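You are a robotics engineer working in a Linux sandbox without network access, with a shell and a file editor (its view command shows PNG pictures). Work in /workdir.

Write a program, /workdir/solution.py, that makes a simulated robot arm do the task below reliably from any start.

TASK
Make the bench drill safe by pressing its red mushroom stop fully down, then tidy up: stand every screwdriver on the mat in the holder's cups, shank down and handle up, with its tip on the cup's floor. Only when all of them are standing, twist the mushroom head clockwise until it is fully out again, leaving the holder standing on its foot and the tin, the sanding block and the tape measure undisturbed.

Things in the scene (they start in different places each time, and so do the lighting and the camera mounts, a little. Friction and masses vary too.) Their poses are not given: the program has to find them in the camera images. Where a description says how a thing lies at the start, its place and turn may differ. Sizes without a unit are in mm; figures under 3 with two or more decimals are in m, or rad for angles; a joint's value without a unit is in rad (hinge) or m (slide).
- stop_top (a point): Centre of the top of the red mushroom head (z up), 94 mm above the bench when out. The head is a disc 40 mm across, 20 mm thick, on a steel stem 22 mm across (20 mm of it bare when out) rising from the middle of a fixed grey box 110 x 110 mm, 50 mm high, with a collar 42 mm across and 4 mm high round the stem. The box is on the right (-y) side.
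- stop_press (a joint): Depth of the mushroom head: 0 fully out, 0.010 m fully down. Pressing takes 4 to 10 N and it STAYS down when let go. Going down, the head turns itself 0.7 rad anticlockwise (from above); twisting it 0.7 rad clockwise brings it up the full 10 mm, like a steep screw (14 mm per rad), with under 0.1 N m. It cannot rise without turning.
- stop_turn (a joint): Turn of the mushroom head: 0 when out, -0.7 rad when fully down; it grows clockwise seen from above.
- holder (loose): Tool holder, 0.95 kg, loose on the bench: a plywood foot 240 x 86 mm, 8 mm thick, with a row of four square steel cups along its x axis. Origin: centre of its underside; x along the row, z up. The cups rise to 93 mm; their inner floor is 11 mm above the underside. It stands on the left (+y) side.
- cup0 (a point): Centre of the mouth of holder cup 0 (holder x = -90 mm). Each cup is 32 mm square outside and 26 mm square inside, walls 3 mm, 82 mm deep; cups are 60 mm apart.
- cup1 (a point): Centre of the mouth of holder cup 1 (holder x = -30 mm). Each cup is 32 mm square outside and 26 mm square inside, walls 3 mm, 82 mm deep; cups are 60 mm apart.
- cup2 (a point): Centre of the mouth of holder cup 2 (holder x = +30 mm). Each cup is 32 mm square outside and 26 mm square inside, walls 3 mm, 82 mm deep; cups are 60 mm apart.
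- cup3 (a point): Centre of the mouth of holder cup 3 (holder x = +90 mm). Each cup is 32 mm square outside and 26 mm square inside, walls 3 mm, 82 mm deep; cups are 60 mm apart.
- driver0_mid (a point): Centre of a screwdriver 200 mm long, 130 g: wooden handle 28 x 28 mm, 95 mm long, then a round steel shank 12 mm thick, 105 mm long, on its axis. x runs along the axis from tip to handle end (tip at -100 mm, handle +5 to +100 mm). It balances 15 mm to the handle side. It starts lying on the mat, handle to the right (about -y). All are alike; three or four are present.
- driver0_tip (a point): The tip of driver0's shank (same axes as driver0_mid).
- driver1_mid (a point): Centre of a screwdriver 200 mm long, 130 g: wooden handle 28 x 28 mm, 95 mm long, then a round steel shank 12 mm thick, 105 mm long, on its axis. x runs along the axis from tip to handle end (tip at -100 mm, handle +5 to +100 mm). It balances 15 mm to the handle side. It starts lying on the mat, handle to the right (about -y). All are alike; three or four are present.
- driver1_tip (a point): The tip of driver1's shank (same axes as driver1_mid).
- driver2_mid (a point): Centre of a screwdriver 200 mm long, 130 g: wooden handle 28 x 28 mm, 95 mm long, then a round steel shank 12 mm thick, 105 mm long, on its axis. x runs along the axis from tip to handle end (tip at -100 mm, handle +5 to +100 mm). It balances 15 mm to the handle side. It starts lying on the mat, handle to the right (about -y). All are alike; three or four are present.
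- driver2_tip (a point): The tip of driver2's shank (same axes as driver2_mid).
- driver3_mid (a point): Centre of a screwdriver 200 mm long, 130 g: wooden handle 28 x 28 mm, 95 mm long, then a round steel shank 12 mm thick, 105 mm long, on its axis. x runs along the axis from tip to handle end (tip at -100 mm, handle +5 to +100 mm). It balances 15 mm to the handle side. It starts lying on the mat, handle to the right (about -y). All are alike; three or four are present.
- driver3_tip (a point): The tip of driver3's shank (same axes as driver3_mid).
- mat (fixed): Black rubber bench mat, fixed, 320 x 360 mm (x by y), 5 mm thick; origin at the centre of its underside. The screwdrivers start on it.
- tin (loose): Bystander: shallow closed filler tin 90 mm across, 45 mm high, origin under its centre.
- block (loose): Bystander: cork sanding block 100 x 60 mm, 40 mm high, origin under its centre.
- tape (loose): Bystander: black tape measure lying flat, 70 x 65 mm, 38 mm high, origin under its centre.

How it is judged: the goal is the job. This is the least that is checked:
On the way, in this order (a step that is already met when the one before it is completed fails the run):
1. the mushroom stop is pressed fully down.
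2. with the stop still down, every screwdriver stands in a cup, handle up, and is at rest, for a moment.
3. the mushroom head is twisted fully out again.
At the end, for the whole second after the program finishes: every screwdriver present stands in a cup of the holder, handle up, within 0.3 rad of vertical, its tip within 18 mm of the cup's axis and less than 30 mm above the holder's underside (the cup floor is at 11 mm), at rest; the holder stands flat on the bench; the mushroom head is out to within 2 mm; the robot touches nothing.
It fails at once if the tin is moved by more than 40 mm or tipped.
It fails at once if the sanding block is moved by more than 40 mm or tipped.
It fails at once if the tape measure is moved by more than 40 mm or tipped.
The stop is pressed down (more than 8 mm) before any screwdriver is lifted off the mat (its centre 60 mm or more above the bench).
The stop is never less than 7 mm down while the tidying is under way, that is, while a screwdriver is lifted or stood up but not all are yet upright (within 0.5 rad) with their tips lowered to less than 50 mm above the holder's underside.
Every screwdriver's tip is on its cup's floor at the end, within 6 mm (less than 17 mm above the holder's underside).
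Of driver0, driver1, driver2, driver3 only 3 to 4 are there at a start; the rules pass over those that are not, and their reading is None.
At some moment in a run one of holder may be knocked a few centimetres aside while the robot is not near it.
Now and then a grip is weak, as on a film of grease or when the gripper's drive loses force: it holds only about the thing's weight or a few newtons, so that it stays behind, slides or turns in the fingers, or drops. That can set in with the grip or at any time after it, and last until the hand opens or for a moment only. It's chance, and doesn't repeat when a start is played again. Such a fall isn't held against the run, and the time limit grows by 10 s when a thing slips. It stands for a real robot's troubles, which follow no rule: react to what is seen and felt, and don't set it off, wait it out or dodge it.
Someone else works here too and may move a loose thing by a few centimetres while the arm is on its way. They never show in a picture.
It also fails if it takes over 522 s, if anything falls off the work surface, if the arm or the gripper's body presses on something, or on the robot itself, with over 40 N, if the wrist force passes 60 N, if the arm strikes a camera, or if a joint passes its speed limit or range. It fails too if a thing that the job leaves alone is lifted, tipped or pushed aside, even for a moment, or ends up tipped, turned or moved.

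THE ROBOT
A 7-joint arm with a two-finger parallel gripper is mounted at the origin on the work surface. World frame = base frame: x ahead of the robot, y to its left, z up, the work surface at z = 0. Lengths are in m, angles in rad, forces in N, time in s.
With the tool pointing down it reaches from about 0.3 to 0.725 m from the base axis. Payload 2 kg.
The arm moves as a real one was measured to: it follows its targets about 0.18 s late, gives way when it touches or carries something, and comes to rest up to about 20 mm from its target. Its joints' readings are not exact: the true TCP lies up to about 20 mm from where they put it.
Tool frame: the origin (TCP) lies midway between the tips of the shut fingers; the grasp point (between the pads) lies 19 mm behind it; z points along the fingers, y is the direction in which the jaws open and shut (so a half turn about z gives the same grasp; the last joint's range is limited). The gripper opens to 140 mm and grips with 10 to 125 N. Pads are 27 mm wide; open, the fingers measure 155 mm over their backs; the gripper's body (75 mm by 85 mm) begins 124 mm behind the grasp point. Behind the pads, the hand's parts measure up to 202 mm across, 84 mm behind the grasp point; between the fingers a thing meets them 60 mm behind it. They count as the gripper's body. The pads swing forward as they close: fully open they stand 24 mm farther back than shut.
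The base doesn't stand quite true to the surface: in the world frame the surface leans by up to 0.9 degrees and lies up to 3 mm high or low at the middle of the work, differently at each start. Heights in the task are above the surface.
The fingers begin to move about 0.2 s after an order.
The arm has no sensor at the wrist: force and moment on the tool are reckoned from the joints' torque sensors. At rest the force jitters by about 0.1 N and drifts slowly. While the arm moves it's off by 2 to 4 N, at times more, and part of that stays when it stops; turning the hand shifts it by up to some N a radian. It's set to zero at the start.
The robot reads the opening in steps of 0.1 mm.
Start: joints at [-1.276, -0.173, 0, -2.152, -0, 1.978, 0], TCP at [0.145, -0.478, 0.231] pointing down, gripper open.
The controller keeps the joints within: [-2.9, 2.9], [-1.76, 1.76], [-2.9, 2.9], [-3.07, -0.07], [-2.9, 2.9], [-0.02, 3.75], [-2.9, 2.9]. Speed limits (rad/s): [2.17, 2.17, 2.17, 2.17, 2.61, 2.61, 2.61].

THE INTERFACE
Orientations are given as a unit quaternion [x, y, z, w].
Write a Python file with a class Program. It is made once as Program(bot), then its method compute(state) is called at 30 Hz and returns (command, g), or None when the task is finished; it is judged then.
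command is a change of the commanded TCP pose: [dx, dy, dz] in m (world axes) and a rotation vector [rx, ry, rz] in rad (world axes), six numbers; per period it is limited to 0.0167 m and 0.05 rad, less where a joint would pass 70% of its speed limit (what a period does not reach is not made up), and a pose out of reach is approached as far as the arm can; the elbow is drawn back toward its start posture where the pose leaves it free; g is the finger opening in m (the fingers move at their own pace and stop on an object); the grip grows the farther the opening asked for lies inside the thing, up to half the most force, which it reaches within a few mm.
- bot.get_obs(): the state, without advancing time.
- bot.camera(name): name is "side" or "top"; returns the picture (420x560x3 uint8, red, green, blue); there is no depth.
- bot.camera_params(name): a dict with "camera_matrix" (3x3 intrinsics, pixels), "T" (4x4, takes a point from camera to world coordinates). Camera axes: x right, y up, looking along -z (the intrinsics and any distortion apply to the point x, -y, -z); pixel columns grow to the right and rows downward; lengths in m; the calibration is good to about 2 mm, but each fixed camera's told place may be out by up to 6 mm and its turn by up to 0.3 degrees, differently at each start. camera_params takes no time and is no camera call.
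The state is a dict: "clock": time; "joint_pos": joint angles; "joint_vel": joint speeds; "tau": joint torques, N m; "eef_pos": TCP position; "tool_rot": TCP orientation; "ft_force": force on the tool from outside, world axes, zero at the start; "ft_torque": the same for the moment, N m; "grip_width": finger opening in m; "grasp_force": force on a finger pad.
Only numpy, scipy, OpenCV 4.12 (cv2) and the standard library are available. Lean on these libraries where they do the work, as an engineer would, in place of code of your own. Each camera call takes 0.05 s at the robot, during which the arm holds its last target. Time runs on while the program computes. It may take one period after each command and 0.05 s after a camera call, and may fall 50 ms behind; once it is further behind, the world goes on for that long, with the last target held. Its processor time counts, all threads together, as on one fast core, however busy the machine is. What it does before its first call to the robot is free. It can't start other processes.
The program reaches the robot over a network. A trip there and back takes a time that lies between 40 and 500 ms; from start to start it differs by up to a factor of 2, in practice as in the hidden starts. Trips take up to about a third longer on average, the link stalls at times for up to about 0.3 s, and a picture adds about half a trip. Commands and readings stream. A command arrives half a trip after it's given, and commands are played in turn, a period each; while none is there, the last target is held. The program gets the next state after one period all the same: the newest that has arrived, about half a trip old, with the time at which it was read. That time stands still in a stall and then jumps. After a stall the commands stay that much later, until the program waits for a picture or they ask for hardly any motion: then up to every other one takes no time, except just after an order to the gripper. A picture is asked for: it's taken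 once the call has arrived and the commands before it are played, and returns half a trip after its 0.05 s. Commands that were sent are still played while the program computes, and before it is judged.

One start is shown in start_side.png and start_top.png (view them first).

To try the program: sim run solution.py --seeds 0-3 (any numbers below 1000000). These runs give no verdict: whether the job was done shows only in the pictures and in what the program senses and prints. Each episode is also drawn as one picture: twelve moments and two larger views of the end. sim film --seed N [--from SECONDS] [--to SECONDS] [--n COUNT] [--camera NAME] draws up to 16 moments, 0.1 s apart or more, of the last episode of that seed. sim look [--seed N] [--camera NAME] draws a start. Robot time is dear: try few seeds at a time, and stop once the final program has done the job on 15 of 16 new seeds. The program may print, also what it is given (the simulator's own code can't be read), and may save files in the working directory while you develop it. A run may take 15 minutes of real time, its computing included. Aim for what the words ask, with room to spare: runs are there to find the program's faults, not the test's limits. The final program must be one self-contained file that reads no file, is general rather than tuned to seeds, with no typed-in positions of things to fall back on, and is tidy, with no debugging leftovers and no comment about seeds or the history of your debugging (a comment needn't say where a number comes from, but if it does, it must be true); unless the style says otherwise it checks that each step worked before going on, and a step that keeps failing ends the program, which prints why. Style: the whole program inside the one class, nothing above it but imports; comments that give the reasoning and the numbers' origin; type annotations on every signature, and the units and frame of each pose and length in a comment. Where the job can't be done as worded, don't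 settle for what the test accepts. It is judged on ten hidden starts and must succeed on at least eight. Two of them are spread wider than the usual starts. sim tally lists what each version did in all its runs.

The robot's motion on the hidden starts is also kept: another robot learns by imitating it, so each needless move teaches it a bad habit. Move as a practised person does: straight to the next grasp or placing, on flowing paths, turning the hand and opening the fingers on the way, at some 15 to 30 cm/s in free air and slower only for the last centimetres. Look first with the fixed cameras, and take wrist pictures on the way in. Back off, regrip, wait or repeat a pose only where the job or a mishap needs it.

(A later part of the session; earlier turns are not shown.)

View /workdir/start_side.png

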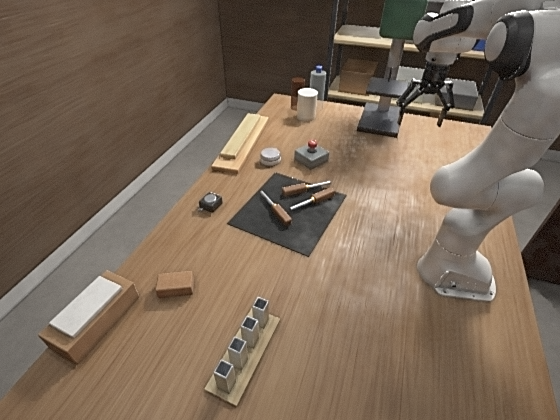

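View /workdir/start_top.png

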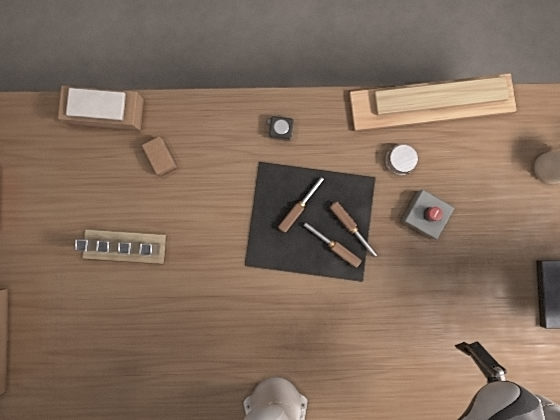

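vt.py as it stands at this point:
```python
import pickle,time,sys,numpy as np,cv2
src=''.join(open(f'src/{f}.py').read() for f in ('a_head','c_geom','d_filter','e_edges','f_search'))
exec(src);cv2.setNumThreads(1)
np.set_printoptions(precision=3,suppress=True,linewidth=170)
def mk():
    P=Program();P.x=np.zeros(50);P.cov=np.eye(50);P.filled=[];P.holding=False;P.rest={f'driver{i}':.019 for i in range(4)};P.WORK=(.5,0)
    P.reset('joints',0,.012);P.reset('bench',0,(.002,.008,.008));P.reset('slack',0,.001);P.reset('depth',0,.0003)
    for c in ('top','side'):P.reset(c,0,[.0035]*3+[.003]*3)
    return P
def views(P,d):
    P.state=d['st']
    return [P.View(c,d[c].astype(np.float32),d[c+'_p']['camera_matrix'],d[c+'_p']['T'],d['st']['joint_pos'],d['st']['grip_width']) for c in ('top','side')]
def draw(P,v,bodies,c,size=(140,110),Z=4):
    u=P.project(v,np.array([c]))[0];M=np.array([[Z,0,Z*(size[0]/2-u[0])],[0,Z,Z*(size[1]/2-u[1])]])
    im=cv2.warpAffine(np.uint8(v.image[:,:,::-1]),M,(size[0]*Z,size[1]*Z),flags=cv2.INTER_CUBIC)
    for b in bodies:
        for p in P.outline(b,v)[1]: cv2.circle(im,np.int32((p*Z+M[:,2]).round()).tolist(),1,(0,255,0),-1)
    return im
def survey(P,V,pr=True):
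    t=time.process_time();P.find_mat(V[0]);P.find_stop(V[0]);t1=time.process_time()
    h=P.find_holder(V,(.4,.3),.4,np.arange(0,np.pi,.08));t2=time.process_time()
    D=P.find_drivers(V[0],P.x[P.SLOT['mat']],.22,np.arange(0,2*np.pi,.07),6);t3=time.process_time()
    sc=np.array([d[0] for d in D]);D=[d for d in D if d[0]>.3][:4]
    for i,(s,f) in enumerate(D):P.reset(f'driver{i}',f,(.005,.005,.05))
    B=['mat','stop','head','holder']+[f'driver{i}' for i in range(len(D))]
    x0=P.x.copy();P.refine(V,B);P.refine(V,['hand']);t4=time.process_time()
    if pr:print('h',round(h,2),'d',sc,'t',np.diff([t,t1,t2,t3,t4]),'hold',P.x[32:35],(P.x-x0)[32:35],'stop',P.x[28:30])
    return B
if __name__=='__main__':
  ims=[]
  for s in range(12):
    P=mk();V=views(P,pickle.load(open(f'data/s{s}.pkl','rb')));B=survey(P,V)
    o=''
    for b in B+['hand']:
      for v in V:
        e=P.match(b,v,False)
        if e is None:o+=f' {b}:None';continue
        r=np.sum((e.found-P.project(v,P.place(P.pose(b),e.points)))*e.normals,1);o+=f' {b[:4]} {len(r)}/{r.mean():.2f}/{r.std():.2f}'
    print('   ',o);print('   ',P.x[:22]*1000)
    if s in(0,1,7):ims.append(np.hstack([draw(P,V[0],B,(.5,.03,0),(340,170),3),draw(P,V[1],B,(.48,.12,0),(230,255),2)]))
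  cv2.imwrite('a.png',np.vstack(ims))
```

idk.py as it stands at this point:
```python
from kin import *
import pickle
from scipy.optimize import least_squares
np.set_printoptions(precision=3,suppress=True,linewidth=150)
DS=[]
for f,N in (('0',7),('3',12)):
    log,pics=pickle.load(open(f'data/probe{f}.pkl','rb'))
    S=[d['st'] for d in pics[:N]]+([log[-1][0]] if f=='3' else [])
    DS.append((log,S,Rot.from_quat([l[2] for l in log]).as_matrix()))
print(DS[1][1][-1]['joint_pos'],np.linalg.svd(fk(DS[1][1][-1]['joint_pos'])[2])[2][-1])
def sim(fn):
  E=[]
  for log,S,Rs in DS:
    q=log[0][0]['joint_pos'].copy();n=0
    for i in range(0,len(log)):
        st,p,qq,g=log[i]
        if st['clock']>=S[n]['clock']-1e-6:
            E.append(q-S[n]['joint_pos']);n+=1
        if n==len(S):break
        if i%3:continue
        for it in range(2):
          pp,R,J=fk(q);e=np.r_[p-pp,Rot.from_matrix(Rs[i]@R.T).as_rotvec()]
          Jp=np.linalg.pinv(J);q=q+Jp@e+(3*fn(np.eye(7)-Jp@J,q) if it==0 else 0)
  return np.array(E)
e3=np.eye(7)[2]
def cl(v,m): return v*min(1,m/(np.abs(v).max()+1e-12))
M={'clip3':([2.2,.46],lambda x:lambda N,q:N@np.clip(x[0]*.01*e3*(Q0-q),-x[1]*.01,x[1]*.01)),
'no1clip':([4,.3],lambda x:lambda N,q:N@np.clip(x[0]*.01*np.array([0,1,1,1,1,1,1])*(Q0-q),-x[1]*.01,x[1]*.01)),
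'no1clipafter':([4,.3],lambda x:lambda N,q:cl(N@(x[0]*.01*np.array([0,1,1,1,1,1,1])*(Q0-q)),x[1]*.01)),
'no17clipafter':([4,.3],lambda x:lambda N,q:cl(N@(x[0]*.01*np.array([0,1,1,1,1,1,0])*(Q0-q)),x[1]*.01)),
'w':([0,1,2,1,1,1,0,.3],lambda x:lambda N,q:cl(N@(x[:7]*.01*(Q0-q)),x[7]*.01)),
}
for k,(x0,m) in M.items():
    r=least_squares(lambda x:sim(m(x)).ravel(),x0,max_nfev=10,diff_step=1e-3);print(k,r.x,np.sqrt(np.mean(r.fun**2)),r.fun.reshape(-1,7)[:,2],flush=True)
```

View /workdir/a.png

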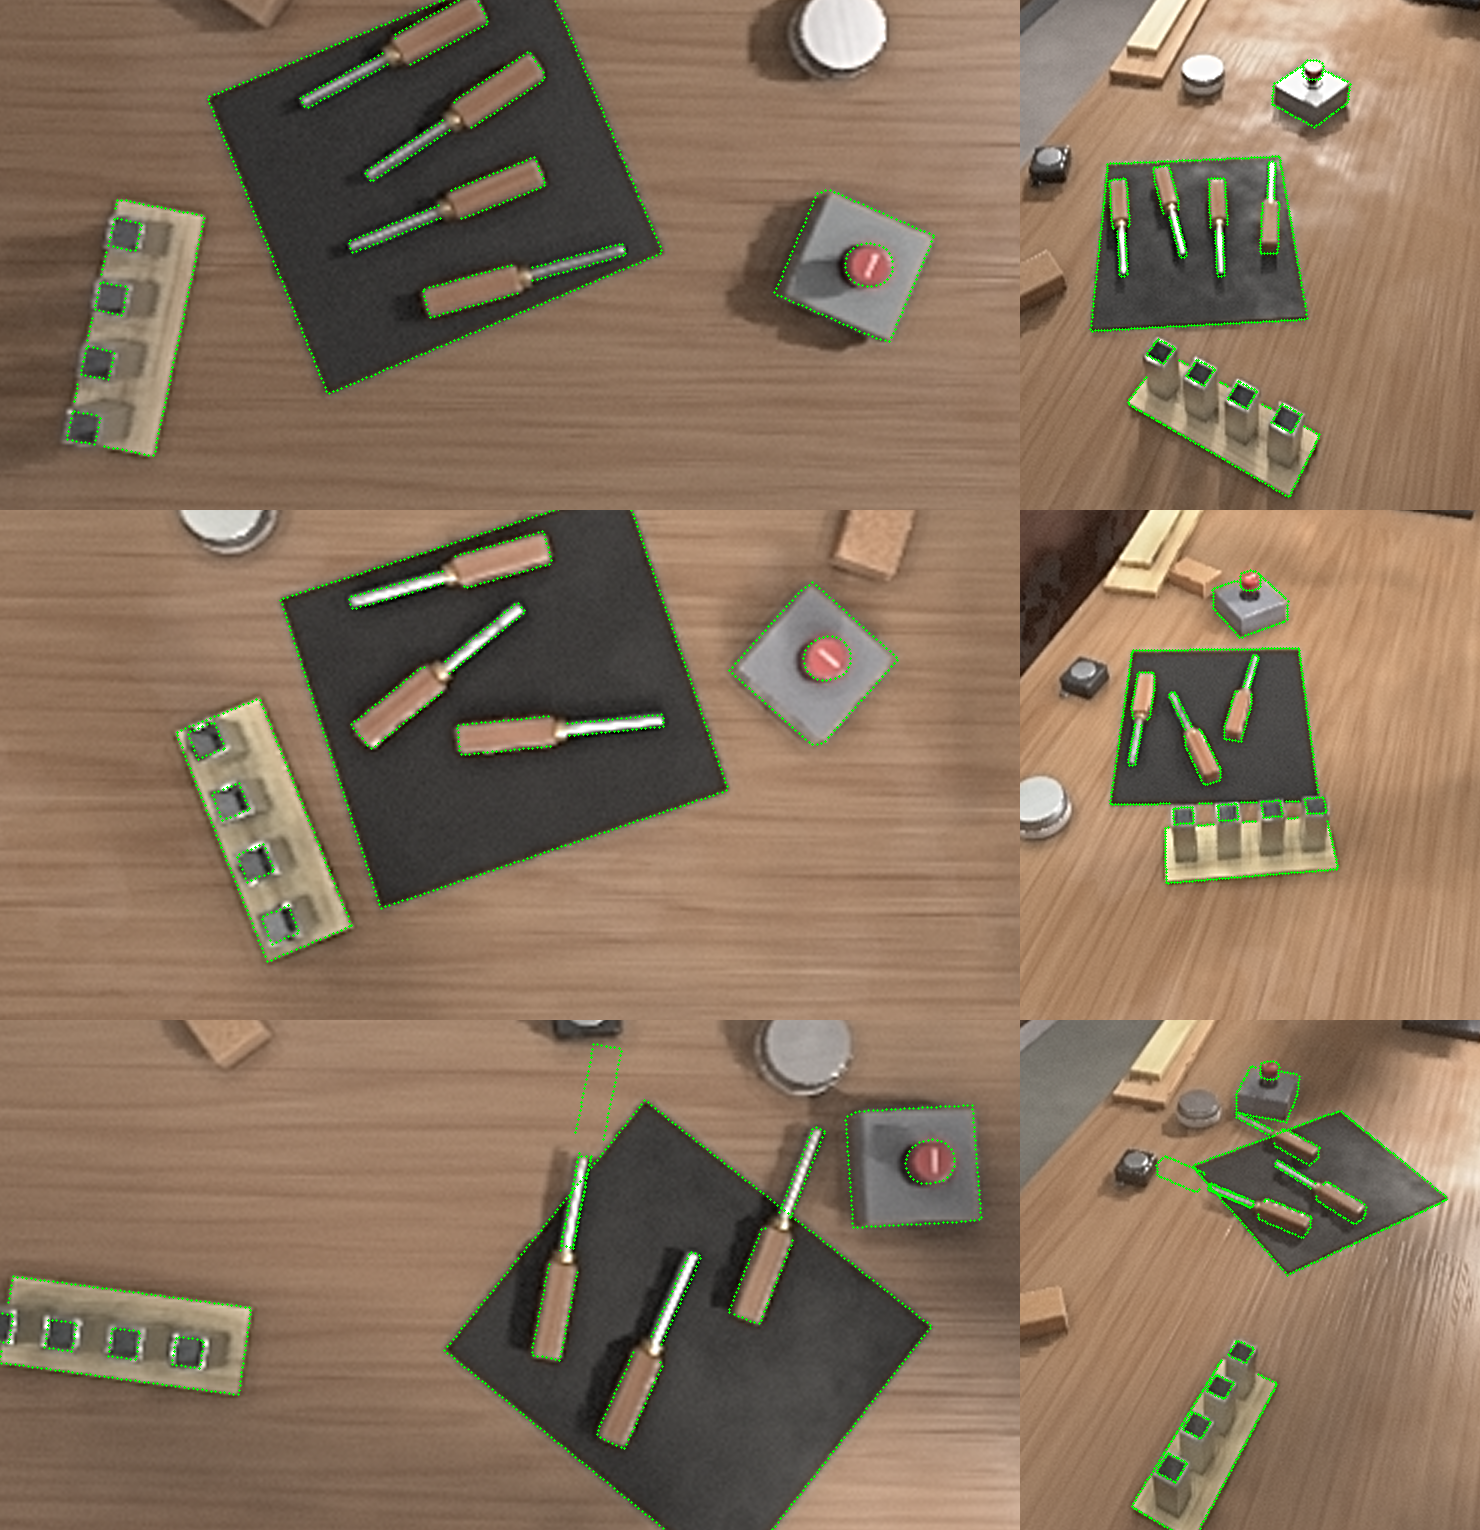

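```bash
cd /workdir; export OMP_NUM_THREADS=1 OPENBLAS_NUM_THREADS=1; cat > t1.py <<'E'
from vt import *
rows=[]
for s in range(12):
    P=mk();V=views(P,pickle.load(open(f'data/s{s}.pkl','rb')));B=survey(P,V,False)
    r=[]
    for v in V:
        im=P.plan_view(v,v.image,P.x[38:41],.019,.13,.001);r.append(im[105:156])
        if v.name=='top':print(s,[im[127:134,130+x-2:130+x+3].mean((0,1)).astype(int).tolist() for x in (-50,-8,-2,3,8,14,50)])
    rows.append(np.hstack(r))
cv2.imwrite('a.png',cv2.resize(np.uint8(np.vstack(rows))[:,:,::-1],None,fx=2,fy=2))
E
python3 t1.py
cat > t2.py <<'E'
from vt import *
from scipy.optimize import least_squares
# sequential filter over the probe pictures, with sag compliance scanned
for comp in (0,.0004,.0007,.001):
 for f,N in (('0',11),('3',12)):
    log,pics=pickle.load(open(f'data/probe{f}.pkl','rb'));P=mk();inn=[];sl=[]
    for k,d in enumerate(pics[:N]):
        d['st']['joint_pos']=d['st']['joint_pos']-comp*d['st']['tau']
        V=views(P,d)
        if k==0:B=survey(P,V,False);continue
        P.reset('slack',0,.001);a=P.pose('hand');P.refine(V,['hand','mat']);inn.append(P.between(a,P.pose('hand'))[:3]*1000)
    inn=np.array(inn);print(comp,f,'rms innov',np.sqrt((inn**2).mean(0)),P.x[:7]*1000)
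    if comp==.0007:print(inn.T.round(1))
E
python3 t2.py
```

View /workdir/a.png

```text
0 [[141, 139, 139], [116, 107, 96], [152, 134, 112], [168, 144, 118], [135, 105, 81], [148, 114, 93], [142, 106, 85]]
1 [[235, 234, 233], [211, 206, 195], [224, 213, 191], [222, 201, 171], [170, 132, 102], [178, 135, 109], [189, 143, 118]]
2 [[148, 144, 142], [144, 131, 120], [187, 163, 140], [174, 143, 114], [153, 117, 88], [166, 127, 99], [163, 122, 96]]
3 [[139, 134, 134], [117, 105, 95], [151, 132, 110], [189, 164, 137], [137, 107, 82], [166, 133, 109], [170, 133, 109]]
4 [[121, 116, 118], [129, 116, 105], [160, 139, 116], [168, 143, 116], [130, 102, 78], [132, 103, 83], [133, 103, 84]]
5 [[129, 125, 127], [102, 92, 85], [138, 119, 100], [188, 162, 137], [149, 118, 93], [172, 136, 113], [174, 134, 111]]
6 [[166, 158, 157], [148, 137, 127], [186, 169, 148], [144, 118, 91], [154, 122, 95], [162, 126, 100], [157, 120, 94]]
7 [[222, 221, 219], [211, 202, 189], [215, 201, 175], [214, 197, 169], [135, 105, 76], [161, 126, 101], [161, 125, 101]]
8 [[147, 143, 141], [131, 121, 108], [225, 208, 183], [170, 143, 115], [164, 133, 109], [153, 119, 99], [152, 117, 98]]
9 [[171, 168, 168], [107, 96, 85], [152, 133, 110], [170, 144, 119], [124, 94, 71], [144, 109, 88], [148, 111, 90]]
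10 [[135, 132, 131], [141, 130, 118], [226, 202, 175], [207, 175, 142], [187, 149, 120], [180, 139, 113], [172, 130, 105]]
11 [[190, 185, 182], [165, 155, 144], [165, 144, 121], [194, 164, 134], [159, 123, 92], [187, 145, 115], [183, 139, 110]]
0 0 rms innov [2.304 3.398 2.552] [  0.184   8.633  11.822  -5.725  20.025  -5.488 -20.573]
0 3 rms innov [1.255 1.538 1.704] [-6.938 20.674 12.272  5.791 17.631 -9.528  8.047]
0.0004 0 rms innov [2.224 4.151 2.287] [ -1.084   2.779  12.063   2.752  21.826  -5.152 -20.689]
0.0004 3 rms innov [1.612 1.41  1.892] [-11.967   6.     17.875  13.704  16.929  -9.13   11.59 ]
0.0007 0 rms innov [2.514 4.558 3.003] [  0.263  -5.553   9.026   9.108  20.012  -8.673 -13.217]
[[  4.9  -1.1   4.9   0.3  -1.3   1.1   0.    2.9   1.1  -1. ]
 [  3.5   0.1   4.2   0.8 -11.8  -3.6  -0.8   1.7  -2.4   4.1]
 [  5.6  -0.8   5.2   0.8  -3.8  -0.2   1.3   0.5  -1.7   3.2]]
0.0007 3 rms innov [1.813 1.471 2.405] [-14.549  -4.672  21.533  20.946  15.764  -9.326  10.193]
[[ 2.  -2.1  4.1 -2.4  0.1 -0.1 -1.8  0.2 -1.4  0.6 -0.2]
 [ 2.1  2.3  0.8  1.2  0.6 -1.9  1.8  1.6 -0.6 -0.4  1.2]
 [ 6.2 -1.6  1.5 -0.9  0.6  1.7 -3.2  0.3  1.9  0.7 -1.5]]
0.001 0 rms innov [2.798 4.951 3.67 ] [  2.621 -10.923   6.632  15.348  20.154  -8.189 -14.624]
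0.001 3 rms innov [2.29  1.585 2.835] [-17.149 -16.578  25.382  28.449  14.554  -9.551  10.867]
```

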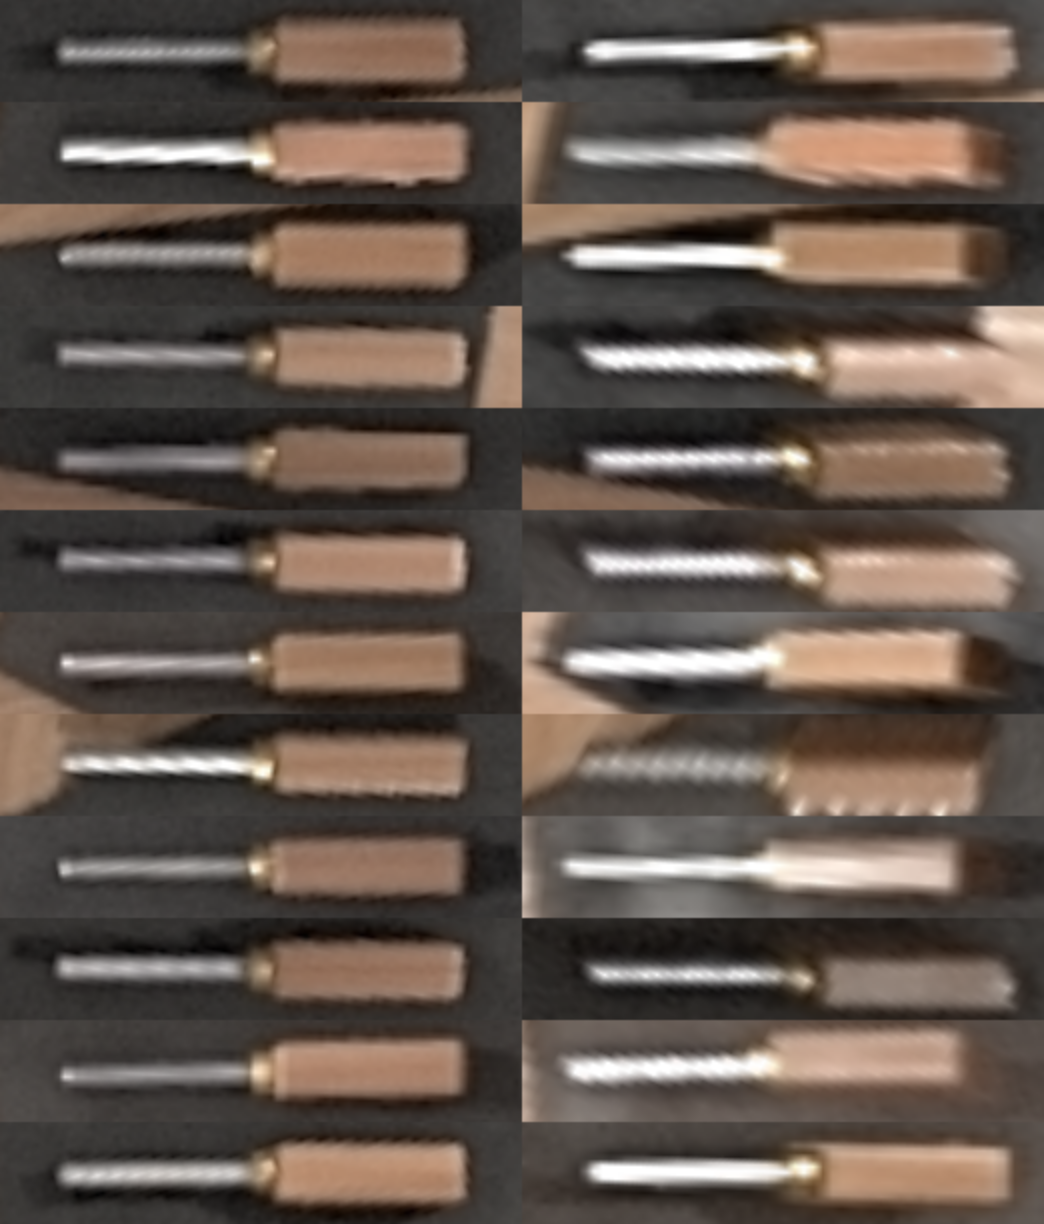

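```bash
cd /workdir; export OMP_NUM_THREADS=1 OPENBLAS_NUM_THREADS=1; cat > t2.py <<'E'
from vt import *
import itertools
G0=dict(pt=.0075,pw=.027,iw=.035,it=.010,ow=.027,ot=.012,oa=.03,oo=.022,ol=.104,oy=.0306,oz=-.1855,jw=.027,jt=.012,jz=0.,br=.0375,bz=-.185,by=.07,bx=.04,bzz=-.15,tip=.079,py=0.,il=.105)
G=dict(G0)
def hand_parts(self,opening):
    def bar(a,b,width,thickness):
        across = np.array([b[1] - a[1], a[0] - b[0]]) / np.linalg.norm(b - a) * thickness / 2
        return np.array([[x, *(end + side * across)] for x in (-width / 2, width / 2) for end in (a, b) for side in (-1, 1)])
    swing = np.arcsin((opening / 2 - 0.0037) / 0.1)
    along, out = np.array([np.sin(swing), np.cos(swing)]), np.array([np.cos(swing), -np.sin(swing)])
    inner, outer = np.array([0.0127, -0.179]), np.array([G['oy'],G['oz']])
    pad_root = np.array([opening / 2 + G['pt']/2+G['py'], inner[1] + 0.1 * along[1]])
    finger = [bar(pad_root, pad_root + [0.0, G['tip']], G['pw'], G['pt']),bar(inner, inner + G['il'] * along, G['iw'], G['it']),
              bar(outer + G['oa'] * along + G['oo'] * out, outer + G['ol'] * along, G['ow'], G['ot']),
              bar(inner + 0.1 * along+[0,G['jz']], outer + 0.1 * along+[0,G['jz']], G['jw'], G['jt'])]
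    body = [self.cylinder(G['br'], -0.24, G['bz'], 2), self.box((0, 0, G['bzz']-.02), (G['bx'], G['by'], 0.04))]
    return finger + [part * [1, -1, 1] for part in finger] + body
Program.hand_parts=hand_parts
old=Program.pose
def pose(self,body,x=None,joints=None):
    x=self.x if x is None else x
    if body=='hand' and joints is not None:
        tau=TAU[joints.tobytes()];T=old(self,body,x,joints+x[...,47:48]*tau*[0,1,0,0,0,0,0]+x[...,48:49]*tau*[0,0,0,1,0,0,0]+x[...,49:50]*tau*[0,0,0,0,1,1,0])
        return T@self.rigid(0.,x[...,35:38])
    return old(self,body,x,joints)
Program.pose=pose;TAU={}
S=[]
for f,N in (('0',11),('3',12)):
    log,pics=pickle.load(open(f'data/probe{f}.pkl','rb'));P=mk();P.reset('slack',0,1e-5);VV=[];P.x[35:38]=0;P.reset('held',0,1e-6)
    for d in pics[:N]:TAU[d['st']['joint_pos'].tobytes()]=d['st']['tau'];VV.append(views(P,d))
    P.find_mat(VV[0][0]);P.find_stop(VV[0][0]);P.find_holder(VV[0],(.4,.3),.4,np.arange(0,np.pi,.08));P.refine(VV[0],['mat','stop','head','holder'])
    P.reset('driver3',0,1e-7);pr=(P.x.copy(),P.cov.copy())
    for V in VV:P.refine(V,['hand'])
    S.append((P,sum(VV,[]),pr))
def res(P,e):return np.sum((e.found-P.project(e.view,P.place(P.pose('hand',joints=e.view.joints),e.points)))*e.normals,1)
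def fit(free=False):
    for P,VV,(x0,c0) in S:
        c0=c0.copy()
        if free:c0[37,37]=.01**2;c0[47,47]=c0[48,48]=.001**2;c0[49,49]=.003**2
        for it in range(3):
            M=[e for e in (P.match('hand',v,False) for v in VV) if e];P.fuse(M,x0,np.linalg.inv(c0))
        print(P.x[:7]*1e3,P.x[35:38]*1e3,P.x[47:]*1e3,P.x[7:19]*1e3,np.mean(np.abs(np.concatenate([res(P,e) for e in M]))))
def cost():
    r=np.concatenate([res(P,e) for P,VV,_ in S for e in (P.match('hand',v,False) for v in VV) if e]);return np.mean(np.log1p((r/.5)**2))
fit()
for rnd in range(3):
    for k in G:
        g=G[k];h=.002;cs=[]
        for dd in (-h,0,h):G[k]=g+dd;cs.append(cost())
        cv=cs[0]-2*cs[1]+cs[2];G[k]=g+(np.clip((cs[0]-cs[2])/2/cv,-1.5,1.5)*h if cv>1e-4 else h*(np.argmin(cs)-1))
    print({k:round(float(v),4) for k,v in G.items()},cost());fit()
fit(True)
for P,VV,_ in S:
  for v in VV:
    e=P.match('hand',v,False)
    if e:
        r=res(P,e);w=1/(1+(r/.7)**2);print(v.name[0],len(r),np.linalg.lstsq(e.normals*w[:,None],r*w,rcond=None)[0].round(2),end=' | ')
  print()
P,VV,_=S[1];ims=[]
for v in VV[2:20]:
    T=P.pose('hand',joints=v.joints);P.state={'joint_pos':v.joints};ims.append(draw(P,v,['hand'],P.place(T,np.array([0,0,-.1])),(96,96),3))
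cv2.imwrite('a.png',np.vstack([np.hstack(ims[i:i+6]) for i in (0,6,12)]))
E
time python3 t2.py
```

View /workdir/a.png

```text
[-11.112   9.821  19.132  -2.896  27.944  -4.223 -14.872] [-0.  0. -0.] [ 0.  0. -0.] [-4.507 -3.709 -2.211  1.283 -5.703  2.754  0.343  5.574  4.505 -3.439 -3.5   -0.299] 0.6596579200096585
[-12.943  19.524  19.071   6.444  16.295 -10.209  14.801] [ 0.  0. -0.] [ 0.  0. -0.] [ 0.401  2.323 -0.055  0.358 -2.513 -0.66   0.101  0.072  2.763  1.735  0.883 -0.232] 0.656019009533533
{'pt': 0.0066, 'pw': 0.0247, 'iw': 0.034, 'it': 0.0112, 'ow': 0.024, 'ot': 0.014, 'oa': 0.028, 'oo': 0.0211, 'ol': 0.102, 'oy': 0.0286, 'oz': -0.1863, 'jw': 0.025, 'jt': 0.0104, 'jz': -0.0021, 'br': 0.0367, 'bz': -0.187, 'by': 0.072, 'bx': 0.0393, 'bzz': -0.1492, 'tip': 0.0793, 'py': 0.0004, 'il': 0.103} 0.8249929913810436
[ -5.295   5.418  12.312  -5.513  23.184  -5.053 -20.622] [-0.  0. -0.] [ 0. -0.  0.] [-2.799  0.086 -0.192 -1.935 -3.221  2.278  0.09   2.817  6.363 -1.454 -3.314 -1.028] 0.5357426029687717
[ -8.781  16.608  16.38    4.432  15.983 -11.155   1.532] [0. 0. 0.] [-0.  0. -0.] [ 0.666  2.085 -0.189  0.749 -1.647 -0.767  0.163 -0.911  1.594  1.386  1.48  -0.111] 0.5509972969492778
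{'pt': 0.0065, 'pw': 0.0244, 'iw': 0.036, 'it': 0.0123, 'ow': 0.0228, 'ot': 0.0116, 'oa': 0.029, 'oo': 0.0214, 'ol': 0.1042, 'oy': 0.0284, 'oz': -0.1858, 'jw': 0.0252, 'jt': 0.0096, 'jz': -0.0033, 'br': 0.0366, 'bz': -0.1871, 'by': 0.0731, 'bx': 0.0373, 'bzz': -0.1494, 'tip': 0.0791, 'py': 0.0005, 'il': 0.101} 0.7251044928564616
[ -8.614   3.3    15.702  -7.234  21.23   -6.25  -22.058] [-0.  0.  0.] [ 0. -0.  0.] [-2.087 -2.349  0.168 -0.7   -1.495  3.611  0.116  0.865  6.914 -0.676 -1.747 -0.735] 0.47551863722237203
[ -7.832  13.149  15.456   0.552  17.177 -10.792  -4.762] [0. 0. 0.] [-0.  0. -0.] [-1.684  2.908 -1.274 -0.042 -3.094 -1.063 -0.343 -2.32   1.568  2.149  1.615 -0.046] 0.5130445460111241
{'pt': 0.0063, 'pw': 0.0243, 'iw': 0.033, 'it': 0.0132, 'ow': 0.0223, 'ot': 0.0115, 'oa': 0.0286, 'oo': 0.021, 'ol': 0.105, 'oy': 0.0283, 'oz': -0.183, 'jw': 0.0258, 'jt': 0.0066, 'jz': -0.0043, 'br': 0.0365, 'bz': -0.1879, 'by': 0.0744, 'bx': 0.0343, 'bzz': -0.1489, 'tip': 0.0779, 'py': 0.0006, 'il': 0.103} 0.6707573169121325
[ -7.627   3.912  13.928  -6.541  21.147  -6.077 -18.966] [0. 0. 0.] [ 0. -0.  0.] [-0.282 -0.798 -0.17  -1.813 -0.098  3.248  0.181  1.595  7.206 -1.476 -1.966 -1.111] 0.449435254242176
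[ -5.784  10.14   13.621  -0.035  17.895 -11.858 -11.899] [0. 0. 0.] [-0.  0. -0.] [ 0.787  0.756  0.372  1.394 -0.891 -0.089  0.155 -3.103  2.982  2.503  2.374  0.088] 0.5004365817539238
[ -3.747   2.394   9.248   2.276  24.143  -5.775 -17.423] [-0.     0.     2.921] [-0.016 -0.33  -0.217] [ 0.519  1.601  0.865 -2.876 -0.886  3.206  0.817  3.005  7.5   -0.579 -4.067 -2.31 ] 0.4563404146234681
[-4.112  1.569 12.562 -8.511 16.988 -6.978 -9.309] [-0.     0.     2.972] [-0.132  0.381 -1.723] [ 1.105  0.92   1.961  1.217 -1.383  0.028  0.367 -0.777  2.343  1.112  1.127 -0.543] 0.4941414567987343
t 65 [-0.03 -0.03] | s 158 [0.   0.04] | t 14 [0.13 0.18] | s 93 [-0.08 -0.25] | t 14 [ 0.33 -0.13] | s 125 [ 0.08 -0.16] | t 154 [-0.04  0.04] | s 158 [0.01 0.02] | t 139 [0.01 0.01] | s 174 [ 0.07 -0.1 ] | t 167 [0.07 0.06] | s 116 [ 0.21 -0.1 ] | t 72 [ 0.01 -0.11] | s 148 [-0.01 -0.13] | t 196 [-0.08  0.08] | s 72 [0.32 0.05] | t 97 [ 0.23 -0.18] | t 30 [-0.06 -0.16] | s 108 [-0.06  0.07] | t 13 [-0.07  0.2 ] | s 58 [ 0.1  -0.06] | 
t 61 [-0.12 -0.07] | s 153 [-0.03  0.03] | t 71 [ 0.1 -0.1] | s 94 [ 0.08 -0.26] | t 159 [0.01 0.04] | s 165 [ 0.   -0.14] | t 78 [0.11 0.08] | s 170 [ 0.02 -0.05] | s 180 [-0.01 -0.03] | t 106 [-0.02  0.14] | s 230 [-0.06  0.03] | s 240 [-0.03 -0.17] | t 278 [ 0.04 -0.  ] | s 31 [0.17 0.15] | t 212 [-0.11 -0.02] | t 56 [0.25 0.27] | s 52 [ 0.05 -0.04] | s 108 [ 0.08 -0.29] | t 244 [-0.03 -0.07] | s 19 [0.15 0.17] | 

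real	1m8.696s
user	1m0.824s
sys	0m7.765s
```

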